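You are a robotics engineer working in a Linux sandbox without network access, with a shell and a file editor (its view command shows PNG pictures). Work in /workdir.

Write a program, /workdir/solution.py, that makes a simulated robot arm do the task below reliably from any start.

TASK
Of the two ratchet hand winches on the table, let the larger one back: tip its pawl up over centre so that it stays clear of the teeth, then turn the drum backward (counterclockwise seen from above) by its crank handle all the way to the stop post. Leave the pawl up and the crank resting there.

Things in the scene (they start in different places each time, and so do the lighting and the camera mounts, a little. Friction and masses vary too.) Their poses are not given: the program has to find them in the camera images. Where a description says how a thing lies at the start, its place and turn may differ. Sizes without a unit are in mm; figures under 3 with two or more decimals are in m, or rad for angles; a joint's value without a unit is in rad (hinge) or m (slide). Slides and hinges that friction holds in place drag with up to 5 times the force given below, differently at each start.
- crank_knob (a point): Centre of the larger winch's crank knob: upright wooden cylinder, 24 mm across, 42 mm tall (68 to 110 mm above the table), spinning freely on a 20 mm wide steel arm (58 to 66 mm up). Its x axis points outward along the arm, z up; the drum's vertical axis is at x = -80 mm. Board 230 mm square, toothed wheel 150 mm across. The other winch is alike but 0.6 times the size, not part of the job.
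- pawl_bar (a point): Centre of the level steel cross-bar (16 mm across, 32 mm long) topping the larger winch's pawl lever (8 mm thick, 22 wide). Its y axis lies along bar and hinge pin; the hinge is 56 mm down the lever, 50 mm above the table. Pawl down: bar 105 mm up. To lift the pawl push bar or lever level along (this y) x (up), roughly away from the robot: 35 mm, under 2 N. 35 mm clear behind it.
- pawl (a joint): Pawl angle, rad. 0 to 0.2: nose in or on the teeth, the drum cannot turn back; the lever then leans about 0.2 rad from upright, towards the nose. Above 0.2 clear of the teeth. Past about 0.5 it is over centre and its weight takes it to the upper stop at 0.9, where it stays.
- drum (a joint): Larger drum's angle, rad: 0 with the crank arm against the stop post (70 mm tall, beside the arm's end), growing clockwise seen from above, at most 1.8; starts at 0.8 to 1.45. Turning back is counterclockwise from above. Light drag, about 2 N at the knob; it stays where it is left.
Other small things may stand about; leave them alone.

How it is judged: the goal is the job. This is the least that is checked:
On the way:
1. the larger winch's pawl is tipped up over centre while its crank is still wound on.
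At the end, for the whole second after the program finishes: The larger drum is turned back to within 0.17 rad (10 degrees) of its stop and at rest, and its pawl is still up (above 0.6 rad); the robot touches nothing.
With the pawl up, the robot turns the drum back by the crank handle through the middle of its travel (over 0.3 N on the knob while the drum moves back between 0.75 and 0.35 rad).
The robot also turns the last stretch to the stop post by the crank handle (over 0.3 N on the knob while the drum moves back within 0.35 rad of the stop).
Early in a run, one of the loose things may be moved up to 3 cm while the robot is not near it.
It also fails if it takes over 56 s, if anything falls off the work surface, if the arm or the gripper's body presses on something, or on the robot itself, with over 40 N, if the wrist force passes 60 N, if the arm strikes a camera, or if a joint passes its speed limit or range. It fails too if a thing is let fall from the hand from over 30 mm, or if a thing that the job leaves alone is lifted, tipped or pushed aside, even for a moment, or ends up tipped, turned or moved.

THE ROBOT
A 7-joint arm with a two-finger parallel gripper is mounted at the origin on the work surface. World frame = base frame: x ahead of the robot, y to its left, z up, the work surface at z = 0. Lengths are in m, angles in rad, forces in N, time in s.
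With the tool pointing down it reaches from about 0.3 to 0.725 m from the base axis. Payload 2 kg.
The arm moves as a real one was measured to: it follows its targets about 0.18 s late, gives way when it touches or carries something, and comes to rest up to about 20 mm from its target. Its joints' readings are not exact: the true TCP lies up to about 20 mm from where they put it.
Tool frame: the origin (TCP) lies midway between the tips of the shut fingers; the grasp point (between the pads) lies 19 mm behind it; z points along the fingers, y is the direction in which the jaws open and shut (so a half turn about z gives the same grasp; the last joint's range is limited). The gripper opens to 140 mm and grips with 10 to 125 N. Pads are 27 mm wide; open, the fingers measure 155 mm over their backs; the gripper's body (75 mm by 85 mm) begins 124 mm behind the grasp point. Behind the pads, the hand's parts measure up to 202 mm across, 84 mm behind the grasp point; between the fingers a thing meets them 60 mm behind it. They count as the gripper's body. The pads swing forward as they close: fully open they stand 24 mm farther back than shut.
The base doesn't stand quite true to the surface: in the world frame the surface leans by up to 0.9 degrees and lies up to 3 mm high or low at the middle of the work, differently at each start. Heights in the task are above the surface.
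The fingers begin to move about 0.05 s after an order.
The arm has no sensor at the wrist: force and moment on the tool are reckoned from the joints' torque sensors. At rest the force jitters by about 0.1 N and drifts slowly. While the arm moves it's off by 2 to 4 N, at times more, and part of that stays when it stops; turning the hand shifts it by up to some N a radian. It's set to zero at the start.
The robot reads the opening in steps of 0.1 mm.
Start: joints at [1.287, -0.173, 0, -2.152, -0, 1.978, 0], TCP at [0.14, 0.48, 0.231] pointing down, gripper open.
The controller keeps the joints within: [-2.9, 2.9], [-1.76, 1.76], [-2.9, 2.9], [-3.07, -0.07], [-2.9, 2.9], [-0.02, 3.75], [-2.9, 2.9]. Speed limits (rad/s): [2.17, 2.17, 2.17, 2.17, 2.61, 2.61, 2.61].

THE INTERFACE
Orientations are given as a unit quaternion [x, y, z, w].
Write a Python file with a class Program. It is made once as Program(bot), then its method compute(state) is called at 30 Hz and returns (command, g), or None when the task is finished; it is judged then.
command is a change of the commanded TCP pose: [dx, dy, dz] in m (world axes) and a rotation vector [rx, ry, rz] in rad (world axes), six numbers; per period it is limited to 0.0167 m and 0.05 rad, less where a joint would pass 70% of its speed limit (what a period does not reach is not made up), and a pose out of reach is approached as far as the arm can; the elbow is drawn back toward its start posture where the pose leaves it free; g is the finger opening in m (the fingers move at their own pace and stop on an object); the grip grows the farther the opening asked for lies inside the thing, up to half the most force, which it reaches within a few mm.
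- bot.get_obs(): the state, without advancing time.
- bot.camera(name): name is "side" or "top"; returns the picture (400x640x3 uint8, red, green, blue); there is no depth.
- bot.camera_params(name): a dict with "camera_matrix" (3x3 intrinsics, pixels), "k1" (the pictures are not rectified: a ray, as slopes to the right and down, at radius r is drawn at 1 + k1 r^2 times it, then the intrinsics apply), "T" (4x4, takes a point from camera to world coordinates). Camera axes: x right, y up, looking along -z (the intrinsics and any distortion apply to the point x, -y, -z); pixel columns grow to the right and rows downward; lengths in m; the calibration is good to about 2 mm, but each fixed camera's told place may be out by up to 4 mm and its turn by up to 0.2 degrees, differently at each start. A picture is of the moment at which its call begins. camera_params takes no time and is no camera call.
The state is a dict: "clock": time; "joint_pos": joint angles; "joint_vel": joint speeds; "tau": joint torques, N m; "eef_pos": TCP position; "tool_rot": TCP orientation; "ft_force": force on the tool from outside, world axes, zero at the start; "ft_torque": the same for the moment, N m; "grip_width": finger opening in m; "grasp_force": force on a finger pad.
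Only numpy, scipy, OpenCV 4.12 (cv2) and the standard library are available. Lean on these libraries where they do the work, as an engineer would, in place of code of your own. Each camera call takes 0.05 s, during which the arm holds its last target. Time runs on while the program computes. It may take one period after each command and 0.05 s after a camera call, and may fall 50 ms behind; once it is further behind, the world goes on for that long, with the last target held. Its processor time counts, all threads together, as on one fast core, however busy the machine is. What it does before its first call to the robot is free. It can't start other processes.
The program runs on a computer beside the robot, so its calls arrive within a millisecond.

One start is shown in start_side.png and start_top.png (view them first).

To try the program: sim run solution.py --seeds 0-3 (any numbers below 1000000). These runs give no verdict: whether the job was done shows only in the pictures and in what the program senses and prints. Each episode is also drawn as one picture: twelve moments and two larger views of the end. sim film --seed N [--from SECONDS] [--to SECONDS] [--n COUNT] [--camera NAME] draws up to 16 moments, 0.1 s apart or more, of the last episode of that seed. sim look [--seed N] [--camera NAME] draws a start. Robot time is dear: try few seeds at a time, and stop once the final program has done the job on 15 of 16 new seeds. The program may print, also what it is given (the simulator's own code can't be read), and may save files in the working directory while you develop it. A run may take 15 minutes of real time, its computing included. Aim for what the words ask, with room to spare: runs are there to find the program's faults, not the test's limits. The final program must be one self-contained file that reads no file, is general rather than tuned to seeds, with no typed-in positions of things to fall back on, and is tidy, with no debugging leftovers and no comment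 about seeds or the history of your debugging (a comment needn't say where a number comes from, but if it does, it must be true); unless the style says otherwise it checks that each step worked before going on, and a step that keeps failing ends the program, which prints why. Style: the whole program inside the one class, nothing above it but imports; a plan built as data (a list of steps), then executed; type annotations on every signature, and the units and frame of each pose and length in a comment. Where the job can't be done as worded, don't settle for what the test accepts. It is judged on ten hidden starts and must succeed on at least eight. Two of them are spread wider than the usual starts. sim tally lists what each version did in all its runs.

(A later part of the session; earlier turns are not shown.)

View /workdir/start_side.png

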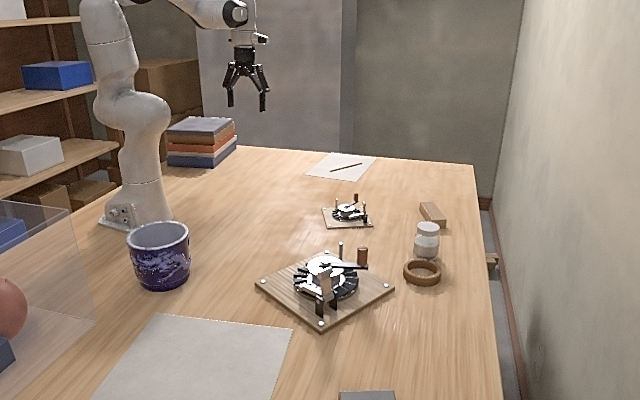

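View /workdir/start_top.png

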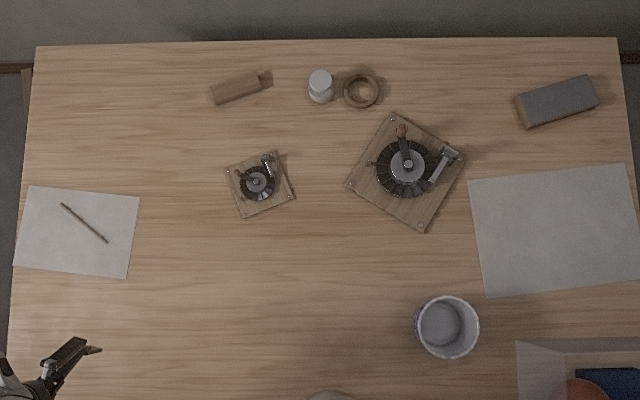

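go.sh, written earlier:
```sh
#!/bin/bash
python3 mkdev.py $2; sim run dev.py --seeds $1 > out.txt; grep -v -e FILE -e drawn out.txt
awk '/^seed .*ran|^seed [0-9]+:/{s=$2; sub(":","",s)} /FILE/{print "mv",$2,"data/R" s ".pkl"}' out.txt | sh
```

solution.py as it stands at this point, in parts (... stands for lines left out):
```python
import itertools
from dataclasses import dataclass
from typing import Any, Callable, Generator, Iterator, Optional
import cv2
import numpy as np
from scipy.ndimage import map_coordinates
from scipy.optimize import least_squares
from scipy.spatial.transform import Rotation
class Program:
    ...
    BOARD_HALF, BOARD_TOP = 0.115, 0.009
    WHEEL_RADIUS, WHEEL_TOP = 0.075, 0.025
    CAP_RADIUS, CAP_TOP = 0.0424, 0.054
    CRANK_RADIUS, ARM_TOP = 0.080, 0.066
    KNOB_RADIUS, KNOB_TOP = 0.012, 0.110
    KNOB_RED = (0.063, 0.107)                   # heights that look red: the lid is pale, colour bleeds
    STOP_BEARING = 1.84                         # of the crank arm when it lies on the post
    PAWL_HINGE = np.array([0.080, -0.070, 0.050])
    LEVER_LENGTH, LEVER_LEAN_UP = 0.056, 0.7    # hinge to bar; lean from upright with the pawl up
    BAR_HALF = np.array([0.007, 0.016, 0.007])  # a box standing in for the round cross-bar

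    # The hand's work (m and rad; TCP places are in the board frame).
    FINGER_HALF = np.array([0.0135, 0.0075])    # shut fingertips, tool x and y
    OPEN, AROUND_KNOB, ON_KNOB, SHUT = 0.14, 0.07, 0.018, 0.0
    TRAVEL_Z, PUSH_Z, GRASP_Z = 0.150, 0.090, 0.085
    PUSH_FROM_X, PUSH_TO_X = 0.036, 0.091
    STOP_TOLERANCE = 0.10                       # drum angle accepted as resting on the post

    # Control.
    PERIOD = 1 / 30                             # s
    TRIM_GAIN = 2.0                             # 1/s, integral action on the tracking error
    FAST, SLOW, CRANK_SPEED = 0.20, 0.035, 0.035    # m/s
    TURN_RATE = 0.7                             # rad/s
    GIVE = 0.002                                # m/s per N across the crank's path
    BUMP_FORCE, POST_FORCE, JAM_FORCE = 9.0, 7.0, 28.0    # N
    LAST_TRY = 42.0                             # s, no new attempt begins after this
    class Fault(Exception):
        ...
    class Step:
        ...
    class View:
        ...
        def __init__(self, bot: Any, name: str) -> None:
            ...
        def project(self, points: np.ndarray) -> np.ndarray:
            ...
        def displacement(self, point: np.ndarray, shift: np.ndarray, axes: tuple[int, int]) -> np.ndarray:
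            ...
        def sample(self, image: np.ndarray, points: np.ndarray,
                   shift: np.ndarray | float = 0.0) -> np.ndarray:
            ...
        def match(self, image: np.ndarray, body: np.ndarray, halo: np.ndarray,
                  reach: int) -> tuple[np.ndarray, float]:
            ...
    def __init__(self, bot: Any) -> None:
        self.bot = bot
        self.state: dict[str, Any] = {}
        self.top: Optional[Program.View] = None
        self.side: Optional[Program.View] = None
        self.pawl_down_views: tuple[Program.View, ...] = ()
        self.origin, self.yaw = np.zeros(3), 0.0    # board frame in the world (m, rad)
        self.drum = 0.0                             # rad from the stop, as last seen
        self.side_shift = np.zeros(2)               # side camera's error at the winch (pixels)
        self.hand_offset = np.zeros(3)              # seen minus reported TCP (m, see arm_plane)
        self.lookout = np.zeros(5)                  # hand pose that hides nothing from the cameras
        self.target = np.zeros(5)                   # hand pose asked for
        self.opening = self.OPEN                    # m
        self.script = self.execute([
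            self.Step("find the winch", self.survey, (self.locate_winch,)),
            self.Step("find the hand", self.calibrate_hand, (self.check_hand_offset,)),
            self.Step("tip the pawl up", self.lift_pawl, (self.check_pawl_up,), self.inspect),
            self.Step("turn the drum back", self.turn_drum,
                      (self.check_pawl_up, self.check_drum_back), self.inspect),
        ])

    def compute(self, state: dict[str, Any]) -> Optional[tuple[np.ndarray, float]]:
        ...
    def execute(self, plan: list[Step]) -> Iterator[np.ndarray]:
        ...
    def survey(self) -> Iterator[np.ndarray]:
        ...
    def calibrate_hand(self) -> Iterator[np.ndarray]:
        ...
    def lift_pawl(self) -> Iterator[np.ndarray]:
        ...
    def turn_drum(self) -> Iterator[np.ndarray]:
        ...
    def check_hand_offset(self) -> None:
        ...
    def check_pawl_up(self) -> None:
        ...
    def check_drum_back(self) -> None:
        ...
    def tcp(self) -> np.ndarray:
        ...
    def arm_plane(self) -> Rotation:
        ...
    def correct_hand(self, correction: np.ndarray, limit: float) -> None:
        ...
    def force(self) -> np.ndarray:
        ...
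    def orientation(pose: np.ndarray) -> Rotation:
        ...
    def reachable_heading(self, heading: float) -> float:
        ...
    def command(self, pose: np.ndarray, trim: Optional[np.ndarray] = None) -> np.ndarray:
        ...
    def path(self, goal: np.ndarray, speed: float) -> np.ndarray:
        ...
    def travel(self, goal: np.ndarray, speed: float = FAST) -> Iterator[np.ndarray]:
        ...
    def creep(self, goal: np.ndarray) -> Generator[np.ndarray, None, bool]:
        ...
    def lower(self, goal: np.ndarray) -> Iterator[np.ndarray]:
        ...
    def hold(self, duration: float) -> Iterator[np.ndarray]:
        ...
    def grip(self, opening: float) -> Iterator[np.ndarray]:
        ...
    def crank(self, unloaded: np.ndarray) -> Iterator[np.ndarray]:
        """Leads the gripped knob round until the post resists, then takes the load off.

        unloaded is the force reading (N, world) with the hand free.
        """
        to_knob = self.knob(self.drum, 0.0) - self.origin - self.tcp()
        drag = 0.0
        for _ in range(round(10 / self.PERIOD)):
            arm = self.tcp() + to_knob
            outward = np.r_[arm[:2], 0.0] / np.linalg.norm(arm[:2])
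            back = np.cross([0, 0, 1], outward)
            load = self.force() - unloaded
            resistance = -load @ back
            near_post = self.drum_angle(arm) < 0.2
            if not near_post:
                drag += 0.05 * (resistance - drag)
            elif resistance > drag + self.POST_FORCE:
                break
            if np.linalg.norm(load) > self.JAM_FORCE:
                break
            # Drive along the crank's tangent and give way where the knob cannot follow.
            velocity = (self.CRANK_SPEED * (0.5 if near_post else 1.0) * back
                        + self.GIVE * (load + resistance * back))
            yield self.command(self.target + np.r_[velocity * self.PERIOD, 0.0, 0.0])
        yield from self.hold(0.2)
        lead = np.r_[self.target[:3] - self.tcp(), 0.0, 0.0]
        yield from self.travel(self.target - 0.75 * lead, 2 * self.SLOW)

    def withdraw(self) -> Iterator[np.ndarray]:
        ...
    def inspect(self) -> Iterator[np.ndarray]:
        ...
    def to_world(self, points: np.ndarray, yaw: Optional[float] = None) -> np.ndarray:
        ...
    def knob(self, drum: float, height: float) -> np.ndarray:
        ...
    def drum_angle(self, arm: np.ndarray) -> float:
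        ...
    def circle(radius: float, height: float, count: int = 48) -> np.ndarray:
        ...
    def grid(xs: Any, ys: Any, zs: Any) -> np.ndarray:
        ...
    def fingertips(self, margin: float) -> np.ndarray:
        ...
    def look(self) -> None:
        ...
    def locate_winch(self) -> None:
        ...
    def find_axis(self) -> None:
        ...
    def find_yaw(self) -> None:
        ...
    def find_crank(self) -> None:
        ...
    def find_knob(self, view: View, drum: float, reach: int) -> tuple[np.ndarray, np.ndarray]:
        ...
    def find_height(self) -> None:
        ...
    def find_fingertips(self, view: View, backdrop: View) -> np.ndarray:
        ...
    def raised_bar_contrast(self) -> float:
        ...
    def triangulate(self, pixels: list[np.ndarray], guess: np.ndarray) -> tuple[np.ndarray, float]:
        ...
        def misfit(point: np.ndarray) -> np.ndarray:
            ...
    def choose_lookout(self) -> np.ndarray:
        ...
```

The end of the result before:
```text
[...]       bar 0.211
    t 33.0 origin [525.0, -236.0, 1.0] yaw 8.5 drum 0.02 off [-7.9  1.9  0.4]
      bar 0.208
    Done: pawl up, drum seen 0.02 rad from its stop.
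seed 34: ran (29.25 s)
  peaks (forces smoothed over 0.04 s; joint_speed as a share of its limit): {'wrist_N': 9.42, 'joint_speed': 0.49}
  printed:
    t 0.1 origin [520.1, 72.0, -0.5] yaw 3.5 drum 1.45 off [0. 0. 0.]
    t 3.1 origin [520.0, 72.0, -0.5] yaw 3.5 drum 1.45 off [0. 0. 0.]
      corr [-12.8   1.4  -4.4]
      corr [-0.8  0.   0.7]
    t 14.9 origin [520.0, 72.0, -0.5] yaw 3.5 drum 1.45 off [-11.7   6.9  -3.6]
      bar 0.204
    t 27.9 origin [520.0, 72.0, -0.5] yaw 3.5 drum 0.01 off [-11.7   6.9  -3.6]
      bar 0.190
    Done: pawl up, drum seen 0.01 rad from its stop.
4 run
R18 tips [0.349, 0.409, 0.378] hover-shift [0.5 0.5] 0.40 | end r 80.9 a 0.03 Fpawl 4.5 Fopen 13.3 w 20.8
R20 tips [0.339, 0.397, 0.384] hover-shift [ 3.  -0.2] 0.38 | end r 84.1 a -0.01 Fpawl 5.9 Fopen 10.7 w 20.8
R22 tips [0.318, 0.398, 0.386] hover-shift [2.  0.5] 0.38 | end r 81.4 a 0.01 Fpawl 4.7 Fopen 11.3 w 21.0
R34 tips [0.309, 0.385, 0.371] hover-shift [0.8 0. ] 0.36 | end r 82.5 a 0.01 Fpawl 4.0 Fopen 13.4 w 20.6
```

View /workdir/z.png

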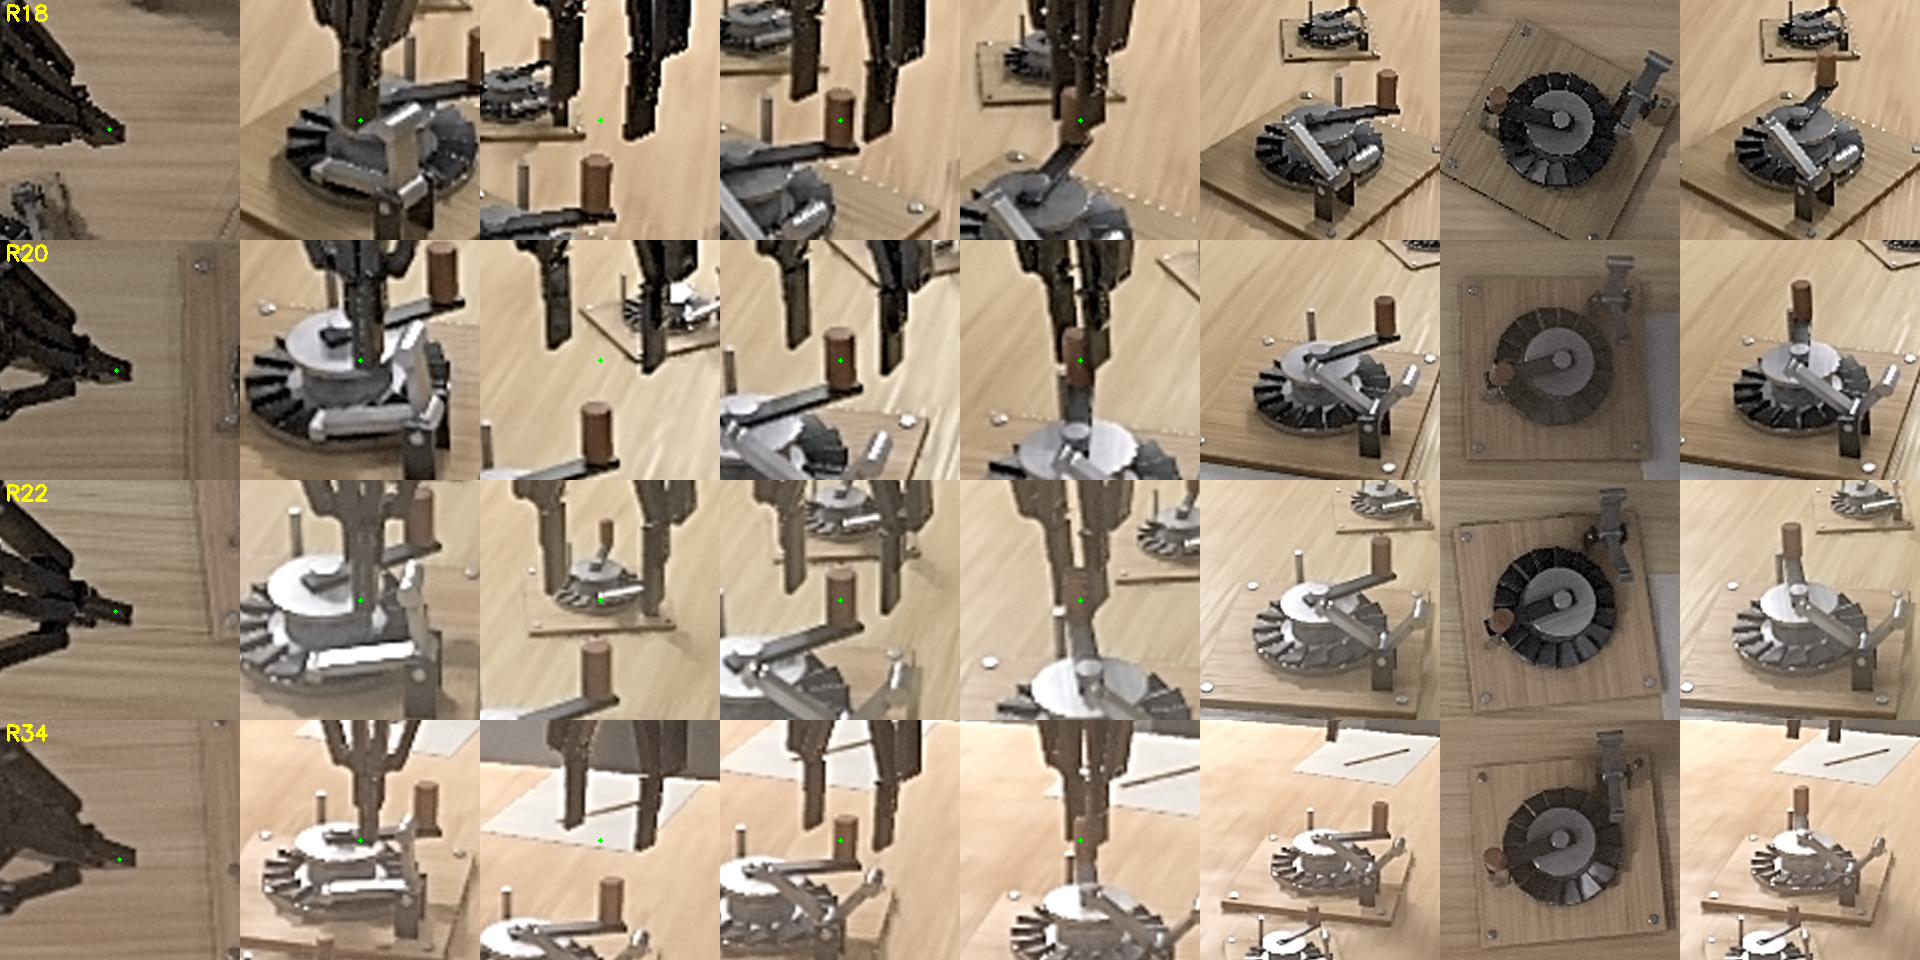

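```bash
cd /workdir; python3 - <<'E'
s=open('solution.py').read()
s=s.replace("        drag = 0.0\n","").replace("drag += 0.05 * (resistance - drag)","self.drag += 0.05 * (resistance - self.drag)").replace("resistance > drag +","resistance > self.drag +")
s=s.replace("        self.side_shift = np.zeros(2) ","        self.drag = 0.0                             # N at the knob, as felt while cranking\n        self.side_shift = np.zeros(2) ")
s=s.replace("STOP_TOLERANCE = 0.10 ","STOP_TOLERANCE = 0.07 ")
open('solution.py','w').write(s)
E
cat > inj.txt <<'E'

_P=Program
class Program(_P):
    n1=0;n2=0
    def lift_pawl(s):
        s.n1+=1;s.PUSH_TO_X=0.062 if s.n1==1 else Base.PUSH_TO_X
        yield from super().lift_pawl()
E
cat > inj2.txt <<'E'

_P=Program
class Program(_P):
    n2=0
    def crank(s,u):
        s.n2+=1
        for k,c in enumerate(super().crank(u)):
            if s.n2==1 and s.drum_angle(s.tcp()-s.origin)<0.3: s.JAM_FORCE=0
            yield c
        s.JAM_FORCE=Base.JAM_FORCE
E
./go.sh 5 inj.txt; ./go.sh 6 inj2.txt; cat solution.py; awk 'length>105' solution.py
```

```text
seed 5: ran (46.13 s, 0.05 s of it while the program computed)
  peaks (forces smoothed over 0.04 s; joint_speed as a share of its limit): {'wrist_N': 13.05, 'joint_speed': 0.64}
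  printed:
    t 0.1 origin [491.9, -256.1, -5.0] yaw -28.0 drum 1.45 off [0. 0. 0.]
    t 4.5 origin [492.0, -256.0, -5.0] yaw -28.5 drum 1.45 off [0. 0. 0.]
      corr [-10.    7.   -5.5]
      corr [4.3 0.  2.9]
    t 16.9 origin [492.0, -256.0, -5.0] yaw -28.5 drum 1.45 off [-6.9  5.9 -2.5]
      bar 0.006
    tip the pawl up, attempt 1: the pawl is down
    t 18.4 origin [492.0, -256.0, -5.0] yaw -28.5 drum 1.45 off [-6.9  5.9 -2.5]
    t 28.9 origin [492.0, -256.0, -5.0] yaw -28.5 drum 1.45 off [-6.9  5.9 -2.5]
      bar 0.210
    t 44.7 origin [491.0, -257.0, -5.0] yaw -28.5 drum -0.01 off [-6.9  5.9 -2.5]
      bar 0.176
    Done: pawl up, drum seen -0.01 rad from its stop.
1 run
seed 6: ran (41.86 s, 0.06 s of it while the program computed)
  peaks (forces smoothed over 0.04 s; joint_speed as a share of its limit): {'wrist_N': 14.25, 'joint_speed': 0.7}
  printed:
    t 0.1 origin [539.6, 167.6, 2.5] yaw -12.5 drum 0.90 off [0. 0. 0.]
    t 2.7 origin [539.0, 168.0, 2.5] yaw -13.0 drum 0.90 off [0. 0. 0.]
      corr [-14.1   2.1  -7.1]
      corr [0.8 0.  1.8]
    t 15.9 origin [539.0, 168.0, 2.5] yaw -13.0 drum 0.90 off [-9.5  9.5 -5.3]
      bar 0.200
    t 27.0 origin [540.0, 167.0, 2.5] yaw -13.0 drum 0.16 off [-9.5  9.5 -5.3]
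      bar 0.183
    turn the drum back, attempt 1: the drum is still 0.16 rad from its stop
    t 28.5 origin [540.0, 167.0, 2.5] yaw -13.0 drum 0.16 off [-9.5  9.5 -5.3]
    t 40.5 origin [539.0, 168.0, 2.5] yaw -13.0 drum 0.00 off [-9.5  9.5 -5.3]
      bar 0.183
    Done: pawl up, drum seen 0.00 rad from its stop.
1 run
import itertools
from dataclasses import dataclass
from typing import Any, Callable, Generator, Iterator, Optional

import cv2
import numpy as np
from scipy.ndimage import map_coordinates
from scipy.optimize import least_squares
from scipy.spatial.transform import Rotation


class Program:
    """Tips up the larger winch's pawl, then cranks its drum back to the stop post.

    Units are m, rad, N and s. Frames:
      world  the robot's base frame, as the cameras see it.
      board  origin on the table under the drum's axis, x the way the pawl is pushed, z up.
      tool   origin between the shut fingertips, z along the fingers, y the way the jaws open.
    A hand pose is [x, y, z, heading, tilt]: the TCP (m, world), the bearing of the tool's x
    axis (rad about world z) and a lean of the wrist toward +y (rad about world -x).
    """

    # The winch (m and rad, board frame).
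    BOARD_HALF, BOARD_TOP = 0.115, 0.009
    WHEEL_RADIUS, WHEEL_TOP = 0.075, 0.025
    CAP_RADIUS, CAP_TOP = 0.0424, 0.054
    CRANK_RADIUS, ARM_TOP = 0.080, 0.066
    KNOB_RADIUS, KNOB_TOP = 0.012, 0.110
    KNOB_RED = (0.063, 0.107)                   # heights that look red: the lid is pale, colour bleeds
    STOP_BEARING = 1.84                         # of the crank arm when it lies on the post
    PAWL_HINGE = np.array([0.080, -0.070, 0.050])
    LEVER_LENGTH, LEVER_LEAN_UP = 0.056, 0.7    # hinge to bar; lean from upright with the pawl up
    BAR_HALF = np.array([0.007, 0.016, 0.007])  # a box standing in for the round cross-bar

    # The hand's work (m and rad; TCP places are in the board frame).
    FINGER_HALF = np.array([0.0135, 0.0075])    # shut fingertips, tool x and y
    OPEN, AROUND_KNOB, ON_KNOB, SHUT = 0.14, 0.07, 0.018, 0.0
    TRAVEL_Z, PUSH_Z, GRASP_Z = 0.150, 0.090, 0.085
    PUSH_FROM_X, PUSH_TO_X = 0.036, 0.091
    STOP_TOLERANCE = 0.07                       # drum angle accepted as resting on the post

    # Control.
    PERIOD = 1 / 30                             # s
    TRIM_GAIN = 2.0                             # 1/s, integral action on the tracking error
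    FAST, SLOW, CRANK_SPEED = 0.20, 0.035, 0.035    # m/s
    TURN_RATE = 0.7                             # rad/s
    GIVE = 0.002                                # m/s per N across the crank's path
    BUMP_FORCE, POST_FORCE, JAM_FORCE = 9.0, 7.0, 28.0    # N
    LAST_TRY = 42.0                             # s, no new attempt begins after this

    class Fault(Exception):
        """A step did not work; the message says why."""

    @dataclass
    class Step:
        """An action that yields commands, the checks that follow it, and what precedes a retry."""
        name: str
        action: Callable[[], Iterator[np.ndarray]]
        checks: tuple[Callable[[], None], ...]
        before_retry: Optional[Callable[[], Iterator[np.ndarray]]] = None
        tries: int = 3

    class View:
        """One picture with its camera's calibration."""

        def __init__(self, bot: Any, name: str) -> None:
            params = bot.camera_params(name)
            pose = np.asarray(params["T"])
            self.place, self.axes = pose[:3, 3], pose[:3, :3]   # m; both in the world
            self.matrix, self.k1 = np.asarray(params["camera_matrix"]), params["k1"]
            self.rgb = cv2.GaussianBlur(bot.camera(name).astype(np.float32), (0, 0), 0.6)
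            red, green, blue = cv2.split(self.rgb)
            self.light = np.log((red + green + blue) / 3 + 15)
            self.warmth = (red - blue) / (red + blue + 20)      # high on wood, low on steel
            self.redness = (red - green) / (red + green + 20)   # highest on the knob

        def project(self, points: np.ndarray) -> np.ndarray:
            """Pixels (column, row) of points (m, world)."""
            local = (points - self.place) @ self.axes
            slopes = local[..., :2] / local[..., 2:] * [-1, 1]
            slopes *= 1 + self.k1 * (slopes ** 2).sum(-1, keepdims=True)
            return slopes * np.diag(self.matrix)[:2] + self.matrix[:2, 2]

        def displacement(self, point: np.ndarray, shift: np.ndarray, axes: tuple[int, int]) -> np.ndarray:
            """The small move (m, along two world axes) that shifts a point's image by shift (pixels)."""
            nudges = 0.001 * np.eye(3)[list(axes)]
            slopes = self.project(point + nudges) - self.project(point)
            return np.linalg.solve(slopes.T, shift) @ nudges

        def sample(self, image: np.ndarray, points: np.ndarray,
                   shift: np.ndarray | float = 0.0) -> np.ndarray:
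            """The image's values where points (m, world) appear, moved by shift (pixels)."""
            pixels = self.project(points) + shift
            return map_coordinates(image, [pixels[..., 1], pixels[..., 0]], order=1, mode="nearest")

        def match(self, image: np.ndarray, body: np.ndarray, halo: np.ndarray,
                  reach: int) -> tuple[np.ndarray, float]:
            """Shift (pixels, within reach) at which a convex body stands out most from its halo.

            Both are given by their corners (m, world). Also returns the contrast there.
            """
            zoom = 4
            outline = self.project(halo)
            corner = np.floor(outline.min(0)) - 1
            size = (np.ceil(outline.max(0)) + 2 - corner).astype(int) * zoom
            inside, around = np.zeros((2, size[1], size[0]), np.float32)
            for mask, corners in ((inside, body), (around, halo)):
                fine = np.round((self.project(corners) - corner) * zoom).astype(np.int32)
                cv2.fillConvexPoly(mask, cv2.convexHull(fine), 1.0)
            around *= 1 - inside
            to_image = np.c_[np.eye(2) / zoom, corner - reach]
            patch = cv2.warpAffine(image, to_image, tuple(map(int, size + 2 * reach * zoom)),
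                                   flags=cv2.INTER_LINEAR | cv2.WARP_INVERSE_MAP,
                                   borderMode=cv2.BORDER_REPLICATE)
            kernel = inside / inside.sum() - around / around.sum()
            _, contrast, _, best = cv2.minMaxLoc(cv2.matchTemplate(patch, kernel, cv2.TM_CCORR))
            return np.array(best) / zoom - reach, contrast

    def __init__(self, bot: Any) -> None:
        self.bot = bot
        self.state: dict[str, Any] = {}
        self.top: Optional[Program.View] = None
        self.side: Optional[Program.View] = None
        self.pawl_down_views: tuple[Program.View, ...] = ()
        self.origin, self.yaw = np.zeros(3), 0.0    # board frame in the world (m, rad)
        self.drum = 0.0                             # rad from the stop, as last seen
        self.drag = 0.0                             # N at the knob, as felt while cranking
        self.side_shift = np.zeros(2)               # side camera's error at the winch (pixels)
        self.hand_offset = np.zeros(3)              # seen minus reported TCP (m, see arm_plane)
        self.lookout = np.zeros(5)                  # hand pose that hides nothing from the cameras
        self.target = np.zeros(5)                   # hand pose asked for
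        self.opening = self.OPEN                    # m
        self.script = self.execute([
            self.Step("find the winch", self.survey, (self.locate_winch,)),
            self.Step("find the hand", self.calibrate_hand, (self.check_hand_offset,)),
            self.Step("tip the pawl up", self.lift_pawl, (self.check_pawl_up,), self.inspect),
            self.Step("turn the drum back", self.turn_drum,
                      (self.check_pawl_up, self.check_drum_back), self.inspect),
        ])

    def compute(self, state: dict[str, Any]) -> Optional[tuple[np.ndarray, float]]:
        self.state = state
        command = next(self.script, None)
        return None if command is None else (command, self.opening)

    def execute(self, plan: list[Step]) -> Iterator[np.ndarray]:
        """Runs the steps in order, repeats one that fails and gives up if it keeps failing."""
        tool_x = Rotation.from_quat(self.state["tool_rot"]).apply([1, 0, 0])
        self.target = np.r_[self.tcp(), np.arctan2(tool_x[1], tool_x[0]), 0.0]
        for step in plan:
            for attempt in range(1, step.tries + 1):
                try:
                    if attempt > 1 and step.before_retry:
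                        yield from step.before_retry()
                    yield from step.action()
                    for check in step.checks:
                        check()
                    break
                except self.Fault as fault:
                    print(f"{step.name}, attempt {attempt}: {fault}")
                    yield from self.withdraw()
                    if attempt == step.tries or self.state["clock"] > self.LAST_TRY:
                        print(f"Giving up: could not {step.name}.")
                        return
        print(f"Done: pawl up, drum seen {self.drum:.2f} rad from its stop.")

    # ---- Steps

    def survey(self) -> Iterator[np.ndarray]:
        yield from self.hold(0.1)
        self.look()

    def calibrate_hand(self) -> Iterator[np.ndarray]:
        """Measures the offset between the true and the reported TCP.

        The wrist hides an upright hand from the top camera, so y is measured with the hand
        tilted. The offset changes with posture, so x and z are then measured upright.
        """
        self.opening = self.OPEN
        self.lookout = self.choose_lookout()
        yield from self.travel(self.lookout)
        yield from self.hold(0.3)
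        self.look()
        self.locate_winch()
        backdrops = self.pawl_down_views = self.top, self.side
        yield from self.grip(self.SHUT)
        self.look()
        pixels = [self.find_fingertips(self.top, backdrops[0]),
                  self.find_fingertips(self.side, backdrops[1]) - self.side_shift]
        seen, misfit = self.triangulate(pixels, self.tcp())
        if misfit > 6:
            raise self.Fault("the cameras disagree on where the fingertips are")
        self.correct_hand(seen - self.tcp(), 0.04)

        yield from self.travel(np.r_[self.target[:4], 0.0])
        yield from self.hold(0.2)
        self.look()
        pixel = self.find_fingertips(self.side, backdrops[1]) - self.side_shift
        shift = pixel - self.side.project(self.tcp())
        self.correct_hand(self.side.displacement(self.tcp(), shift, (0, 2)), 0.015)

    def lift_pawl(self) -> Iterator[np.ndarray]:
        """Lowers the shut fingers behind the pawl's bar and pushes it over centre."""
        heading = self.reachable_heading(self.yaw + np.pi / 2)
        above, behind, through, clear = (
            np.r_[self.to_world(np.array([x, self.PAWL_HINGE[1], z])), heading, 0.0]
            for x, z in ((self.PUSH_FROM_X, self.TRAVEL_Z), (self.PUSH_FROM_X, self.PUSH_Z),
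                         (self.PUSH_TO_X, self.PUSH_Z), (self.PAWL_HINGE[0], self.TRAVEL_Z)))
        self.opening = self.SHUT
        yield from self.travel(above)
        yield from self.lower(behind)
        yield from self.creep(through)
        yield from self.travel(clear, 2 * self.SLOW)
        yield from self.inspect()

    def turn_drum(self) -> Iterator[np.ndarray]:
        """Takes the knob from above, cranks it to the post and lets go."""
        heading = self.reachable_heading(self.yaw + self.STOP_BEARING - self.drum / 2)
        above, around = (np.r_[self.knob(self.drum, z), heading, 0.0]
                         for z in (self.TRAVEL_Z, self.GRASP_Z))
        self.opening = self.AROUND_KNOB
        yield from self.travel(above)
        yield from self.lower(around)
        unloaded = self.force()
        yield from self.grip(self.ON_KNOB)
        if abs(self.state["grip_width"] - 2 * self.KNOB_RADIUS) > 0.007:
            raise self.Fault("the knob is not between the pads")
        yield from self.crank(unloaded)
        yield from self.withdraw()
        yield from self.inspect()

    def check_hand_offset(self) -> None:
        if np.linalg.norm(self.hand_offset) > 0.04:
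            raise self.Fault("the hand's offset is more than the joints' errors can explain")

    def check_pawl_up(self) -> None:
        if self.raised_bar_contrast() < 0.06:
            raise self.Fault("the pawl is down")

    def check_drum_back(self) -> None:
        if self.drum > self.STOP_TOLERANCE:
            raise self.Fault(f"the drum is still {self.drum:.2f} rad from its stop")

    # ---- Motion

    def tcp(self) -> np.ndarray:
        """The TCP (m, world), corrected by the measured hand offset."""
        return self.state["eef_pos"] + self.arm_plane().apply(self.hand_offset)

    def arm_plane(self) -> Rotation:
        """The turn about world z that points x at the hand; the joints' errors turn with it."""
        x, y, _ = self.state["eef_pos"]
        return Rotation.from_euler("z", np.arctan2(y, x))

    def correct_hand(self, correction: np.ndarray, limit: float) -> None:
        """Adds a correction (m, world) to the hand offset, unless it is beyond belief (limit, m)."""
        if np.linalg.norm(correction) > limit:
            raise self.Fault("the fingertips are seen too far from where the joints put them")
        self.hand_offset += self.arm_plane().inv().apply(correction)
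< truncated lines 294-332 >
...rough free space to a hand pose (speed in m/s) and lets the arm catch up."""
        for pose in self.path(goal, speed):
            yield self.command(pose)
        yield from self.hold(0.4)

    def creep(self, goal: np.ndarray) -> Generator[np.ndarray, None, bool]:
        """Goes slowly and exactly to a hand pose. Returns False if a touch stopped it."""
        unloaded, way = self.force(), goal[:3] - self.target[:3]
        across = np.eye(3) - np.outer(way, way) / max(way @ way, 1e-9)
        legs = [(pose, across) for pose in self.path(goal, self.SLOW)] + [(goal, across)] * 6
        ending = [(goal, np.eye(3))] * round(1.5 / self.PERIOD)
        for pose, trim in (legs if way.any() else []) + ending:
            if np.linalg.norm(self.force() - unloaded) > self.BUMP_FORCE:
                yield self.command(np.r_[self.tcp(), self.target[3:]])
                return False
            if np.linalg.norm(goal[:3] - self.tcp()) < 0.002 and np.array_equal(self.target, goal):
                break
            yield self.command(pose, trim)
        if np.linalg.norm(goal[:3] - self.tcp()) > 0.008:
            raise self.Fault("the arm does not reach its target")
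        return True

    def lower(self, goal: np.ndarray) -> Iterator[np.ndarray]:
        """Centres the hand where it is, then descends to a hand pose; nothing should be in the way."""
        if not ((yield from self.creep(self.target)) and (yield from self.creep(goal))):
            raise self.Fault("the fingers met something on the way down")

    def hold(self, duration: float) -> Iterator[np.ndarray]:
        """Keeps the command still for a duration (s)."""
        for _ in range(round(duration / self.PERIOD)):
            yield self.command(self.target)

    def grip(self, opening: float) -> Iterator[np.ndarray]:
        """Orders a finger opening (m) and waits for the fingers to stop."""
        self.opening = opening
        yield from self.hold(0.2)
        for _ in range(15):
            before = self.state["grip_width"]
            yield from self.hold(0.1)
            if abs(self.state["grip_width"] - before) < 0.0003:
                return

    def crank(self, unloaded: np.ndarray) -> Iterator[np.ndarray]:
        """Leads the gripped knob round until the post resists, then takes the load off.

        unloaded is the force reading (N, world) with the hand free.
        """
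        to_knob = self.knob(self.drum, 0.0) - self.origin - self.tcp()
        for _ in range(round(10 / self.PERIOD)):
            arm = self.tcp() + to_knob
            outward = np.r_[arm[:2], 0.0] / np.linalg.norm(arm[:2])
            back = np.cross([0, 0, 1], outward)
            load = self.force() - unloaded
            resistance = -load @ back
            near_post = self.drum_angle(arm) < 0.2
            if not near_post:
                self.drag += 0.05 * (resistance - self.drag)
            elif resistance > self.drag + self.POST_FORCE:
                break
            if np.linalg.norm(load) > self.JAM_FORCE:
                break
            # Drive along the crank's tangent and give way where the knob cannot follow.
            velocity = (self.CRANK_SPEED * (0.5 if near_post else 1.0) * back
                        + self.GIVE * (load + resistance * back))
            yield self.command(self.target + np.r_[velocity * self.PERIOD, 0.0, 0.0])
        yield from self.hold(0.2)
        lead = np.r_[self.target[:3] - self.tcp(), 0.0, 0.0]
        yield from self.travel(self.target - 0.75 * lead, 2 * self.SLOW)

    def withdraw(self) -> Iterator[np.ndarray]:
        """Lets go and rises straight up to travel height."""
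        if self.opening == self.ON_KNOB:
            yield from self.grip(self.AROUND_KNOB)
        goal = self.target.copy()
        goal[2] = max(goal[2], self.origin[2] + self.TRAVEL_Z)
        yield from self.travel(goal, 2 * self.SLOW)

    def inspect(self) -> Iterator[np.ndarray]:
        """Takes the arm out of the cameras' way and finds the crank again."""
        yield from self.travel(np.r_[self.lookout[:3], self.target[3], self.lookout[4]])
        self.look()
        self.find_axis()
        self.find_crank()

    # ---- Geometry

    def to_world(self, points: np.ndarray, yaw: Optional[float] = None) -> np.ndarray:
        """Points (m) from the board frame to the world; yaw (rad) overrides the board's own."""
        turn = Rotation.from_euler("z", self.yaw if yaw is None else yaw)
        return points @ turn.as_matrix().T + self.origin

    def knob(self, drum: float, height: float) -> np.ndarray:
        """The knob's axis (m, world) at a drum angle (rad) and a height above the table (m)."""
        bearing = self.STOP_BEARING - drum
        return self.to_world(np.array([self.CRANK_RADIUS * np.cos(bearing),
                                       self.CRANK_RADIUS * np.sin(bearing), height]))

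    def drum_angle(self, arm: np.ndarray) -> float:
        """The drum's angle (rad) when its crank points along arm (world axes)."""
        angle = self.yaw + self.STOP_BEARING - np.arctan2(arm[1], arm[0])
        return (angle + np.pi) % (2 * np.pi) - np.pi

    @staticmethod
    def circle(radius: float, height: float, count: int = 48) -> np.ndarray:
        """Points (m) on a level circle about the z axis."""
        angles = np.linspace(0, 2 * np.pi, count, endpoint=False)
        return np.c_[radius * np.cos(angles), radius * np.sin(angles), np.full(count, height)]

    @staticmethod
    def grid(xs: Any, ys: Any, zs: Any) -> np.ndarray:
        """Every combination of the coordinates, as rows of points."""
        return np.array(list(itertools.product(xs, ys, zs)), dtype=float)

    def fingertips(self, margin: float) -> np.ndarray:
        """Corners (m, tool) of the shut fingers' last 25 mm, grown by a margin (m)."""
        x, y = self.FINGER_HALF + margin
        return self.grid((-x, x), (-y, y), (-0.025, margin))

    # ---- Vision

    def look(self) -> None:
        """Takes both pictures, and the robot's state between them."""
        self.top = self.View(self.bot, "top")
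        self.state = self.bot.get_obs()
        self.side = self.View(self.bot, "side")

    def locate_winch(self) -> None:
        """Finds the board frame and the drum's angle in the latest pictures; the pawl is down."""
        self.find_axis()
        self.find_yaw()
        self.find_crank()
        self.find_height()

    def find_axis(self) -> None:
        """Matches the dark wheel over the table in plan view, then centres on the drum's cap."""
        top, cell = self.top, 0.004
        xs, ys = np.arange(0.2, 0.9, cell), np.arange(-0.55, 0.55, cell)
        table = np.stack(np.meshgrid(xs, ys, [self.WHEEL_TOP], indexing="ij"), -1)[:, :, 0]
        half = 26
        radius = cell * np.hypot(*np.mgrid[-half:half + 1, -half:half + 1])
        wood = radius > self.WHEEL_RADIUS
        score = sum(cv2.matchTemplate(top.sample(image, table), pattern.astype(np.float32),
                                      cv2.TM_CCOEFF_NORMED)
                    for image, pattern in ((top.warmth, wood),
                                           (top.light, wood | (radius < self.CAP_RADIUS))))
        _, best, _, (column, row) = cv2.minMaxLoc(score)
        if best < 1.0:
            raise self.Fault("the larger winch's wheel is not in view")
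        steps = np.arange(-0.010, 0.0101, 0.001)
        centres = self.grid(xs[row + half] + steps, ys[column + half] + steps, [self.origin[2]])
        inner, outer = (top.sample(top.light, centres[:, None] + self.circle(r, self.CAP_TOP))
                        for r in (self.CAP_RADIUS - 0.002, self.CAP_RADIUS + 0.002))
        self.origin = centres[np.clip(inner - outer, -0.5, 0.5).mean(1).argmax()]

    def find_yaw(self) -> None:
        """Takes the board's turn roughly from the pawl's hinge end, finely from its four edges."""
        top = self.top
        x, y, z = self.PAWL_HINGE
        along = np.linspace(x - 0.035, x - 0.005, 8)
        pawl, beside = self.grid(along, [y], [z]), self.grid(along, [y - 0.02, y + 0.02], [z])
        rough = np.radians(np.arange(-100, 100, 2))
        ridge = [top.sample(top.warmth, self.to_world(beside, yaw)).mean()
                 - top.sample(top.warmth, self.to_world(pawl, yaw)).mean() for yaw in rough]
        fine = rough[np.argmax(ridge)] + np.radians(np.arange(-12, 12.1, 0.5))
        edge = self.grid(self.BOARD_HALF + np.array([-0.004, 0.0, 0.004]),
                         np.linspace(-0.105, 0.105, 43), [self.BOARD_TOP]).reshape(3, -1, 3)
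        edges = np.array([[self.to_world(edge, yaw + k * np.pi / 2) for k in range(4)] for yaw in fine])
        strength = sum(weight * np.abs(np.diff(top.sample(image, edges).mean(-1))).sum((1, 2))
                       for image, weight in ((top.light, 1.0), (top.warmth, 2.0)))
        self.yaw = fine[strength.argmax()]

    def find_crank(self) -> None:
        """Finds the drum's angle from above: the dark arm on the cap, then the red knob."""
        top = self.top
        angles = np.arange(-0.3, 1.9, 0.02)
        lid = self.circle(0.6 * self.KNOB_RADIUS, 0.0, 8)
        spots = np.array([self.knob(angle, self.KNOB_TOP) for angle in angles])
        on_arm = self.origin + (spots - self.origin) * [0.35, 0.35, self.ARM_TOP / self.KNOB_TOP]
        score = (10 * top.sample(top.redness, spots[:, None] + lid).mean(1)
                 - top.sample(top.light, on_arm[:, None] + lid).mean(1))
        rough = angles[score.argmax()]
        middle, shift = self.find_knob(top, rough, reach=6)
        arm = middle + top.displacement(middle, shift, (0, 1)) - self.origin
        if abs(np.linalg.norm(arm[:2]) - self.CRANK_RADIUS) > 0.010:
            raise self.Fault("the knob is not where a crank would hold it")
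        self.drum = self.drum_angle(arm)

    def find_knob(self, view: View, drum: float, reach: int) -> tuple[np.ndarray, np.ndarray]:
        """The knob's middle (m, world) at a drum angle (rad), and how far off it is seen (pixels)."""
        foot, (low, high) = self.knob(drum, 0.0), self.KNOB_RED
        body, halo = (foot + np.r_[self.circle(self.KNOB_RADIUS + margin, low - margin),
                                   self.circle(self.KNOB_RADIUS + margin, high + margin)]
                      for margin in (0.0, 0.006))
        wood = np.median(view.sample(view.redness, foot + self.circle(0.04, self.KNOB_TOP)))
        shift, contrast = view.match(np.maximum(view.redness, wood), body, halo, reach)
        if contrast < 0.010:
            raise self.Fault("the crank's knob does not show")
        return body.mean(0), shift

    def find_height(self) -> None:
        """Finds the table's height from the board's near edges in the side picture.

        The board slides along the top camera's ray, so that it stays put in the top picture.
        """
        side = self.side
        middle, shift = self.find_knob(side, self.drum, reach=10)
        ray = self.origin + [0, 0, self.CAP_TOP] - self.top.place
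        slides = np.arange(-0.018, 0.0181, 0.0005)[:, None] * ray / ray[2]
        shifts = (side.project(middle) + shift - side.project(middle + slides)) * [1, 0]
        edge = self.grid([self.BOARD_HALF], np.linspace(-0.105, 0.105, 43), [self.BOARD_TOP])
        edges = [self.to_world(edge, self.yaw + k * np.pi / 2) for k in range(4)]
        sight = (side.place - self.origin)[:2]
        near = np.concatenate([e for e in edges
                               if (e.mean(0) - self.origin)[:2] @ sight > 0.03 * np.linalg.norm(sight)])
        lit, shaded = (side.sample(side.light, near + slides[:, None] + [0, 0, dz], shifts[:, None])
                       for dz in (0.003, -0.003))
        best = (lit - shaded).mean(1).argmax()
        self.origin, self.side_shift = self.origin + slides[best], shifts[best]

    def find_fingertips(self, view: View, backdrop: View) -> np.ndarray:
        """The TCP's pixel: where the shut fingers darken a picture taken with them open."""
        turn = Rotation.from_quat(self.state["tool_rot"])
        tips, halo = (self.tcp() + turn.apply(self.fingertips(margin)) for margin in (0.0, 0.007))
        shift, contrast = view.match(np.clip(backdrop.light - view.light, 0, 0.5), tips, halo, reach=18)
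        if contrast < 0.2:
            raise self.Fault("the fingertips do not show")
        return view.project(self.tcp()) + shift

    def raised_bar_contrast(self) -> float:
        """How clearly both cameras show something new where the raised pawl holds its bar."""
        lean = self.LEVER_LEAN_UP
        centre = self.PAWL_HINGE + self.LEVER_LENGTH * np.array([np.sin(lean), 0, np.cos(lean)])
        bar, halo = (self.to_world(centre + self.grid(*[(-h, h) for h in self.BAR_HALF + margin]))
                     for margin in (0.0, 0.008))
        contrasts = []
        for now, before in zip((self.top, self.side), self.pawl_down_views):
            brighter = now.light - before.light
            brighter -= np.median(now.sample(brighter, bar.mean(0) + self.circle(0.03, 0.0)))  # shadows
            change = np.hypot(brighter, 3 * (now.warmth - before.warmth))
            contrasts.append(now.match(np.minimum(change, 0.4), bar, halo, reach=3)[1])
        return float(np.mean(contrasts))

    def triangulate(self, pixels: list[np.ndarray], guess: np.ndarray) -> tuple[np.ndarray, float]:
        """The point (m, world) seen at a pixel in the top and side views, and its misfit (pixels).

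        The top view is trusted more, so that all things share its error in x and y.
        """
        def misfit(point: np.ndarray) -> np.ndarray:
            return np.r_[4 * (self.top.project(point) - pixels[0]), self.side.project(point) - pixels[1]]

        fit = least_squares(misfit, guess)
        return fit.x, float(np.linalg.norm(fit.fun))

    def choose_lookout(self) -> np.ndarray:
        """A hand pose left of the winch where the dark fingertips have a light, plain backdrop."""
        offsets = self.grid(np.linspace(-0.12, 0.06, 7), (0.15, 0.18, 0.21), (0.16, 0.19))
        places = self.origin + offsets
        span = np.linspace(-0.03, 0.03, 5)
        surroundings = places[:, None] + self.grid(span, span, span)
        gloom = sum(np.median(view.light) - np.percentile(view.sample(view.light, surroundings), 5, axis=1)
                    for view in (self.top, self.side))
        reach = np.hypot(places[:, 0], places[:, 1])
        cost = gloom + 2 * np.linalg.norm(offsets, axis=1) + 10 * np.maximum(abs(reach - 0.52) - 0.14, 0)
        place = places[cost.argmin()]
        ray = place - self.top.place
        return np.r_[place, np.pi / 2, 0.55 - np.arctan2(ray[1], -ray[2])]
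        def displacement(self, point: np.ndarray, shift: np.ndarray, axes: tuple[int, int]) -> np.ndarray:
            step += self.TRIM_GAIN * self.PERIOD * np.r_[trim @ (pose[:3] - self.tcp()), turn.as_rotvec()]
        gloom = sum(np.median(view.light) - np.percentile(view.sample(view.light, surroundings), 5, axis=1)
```

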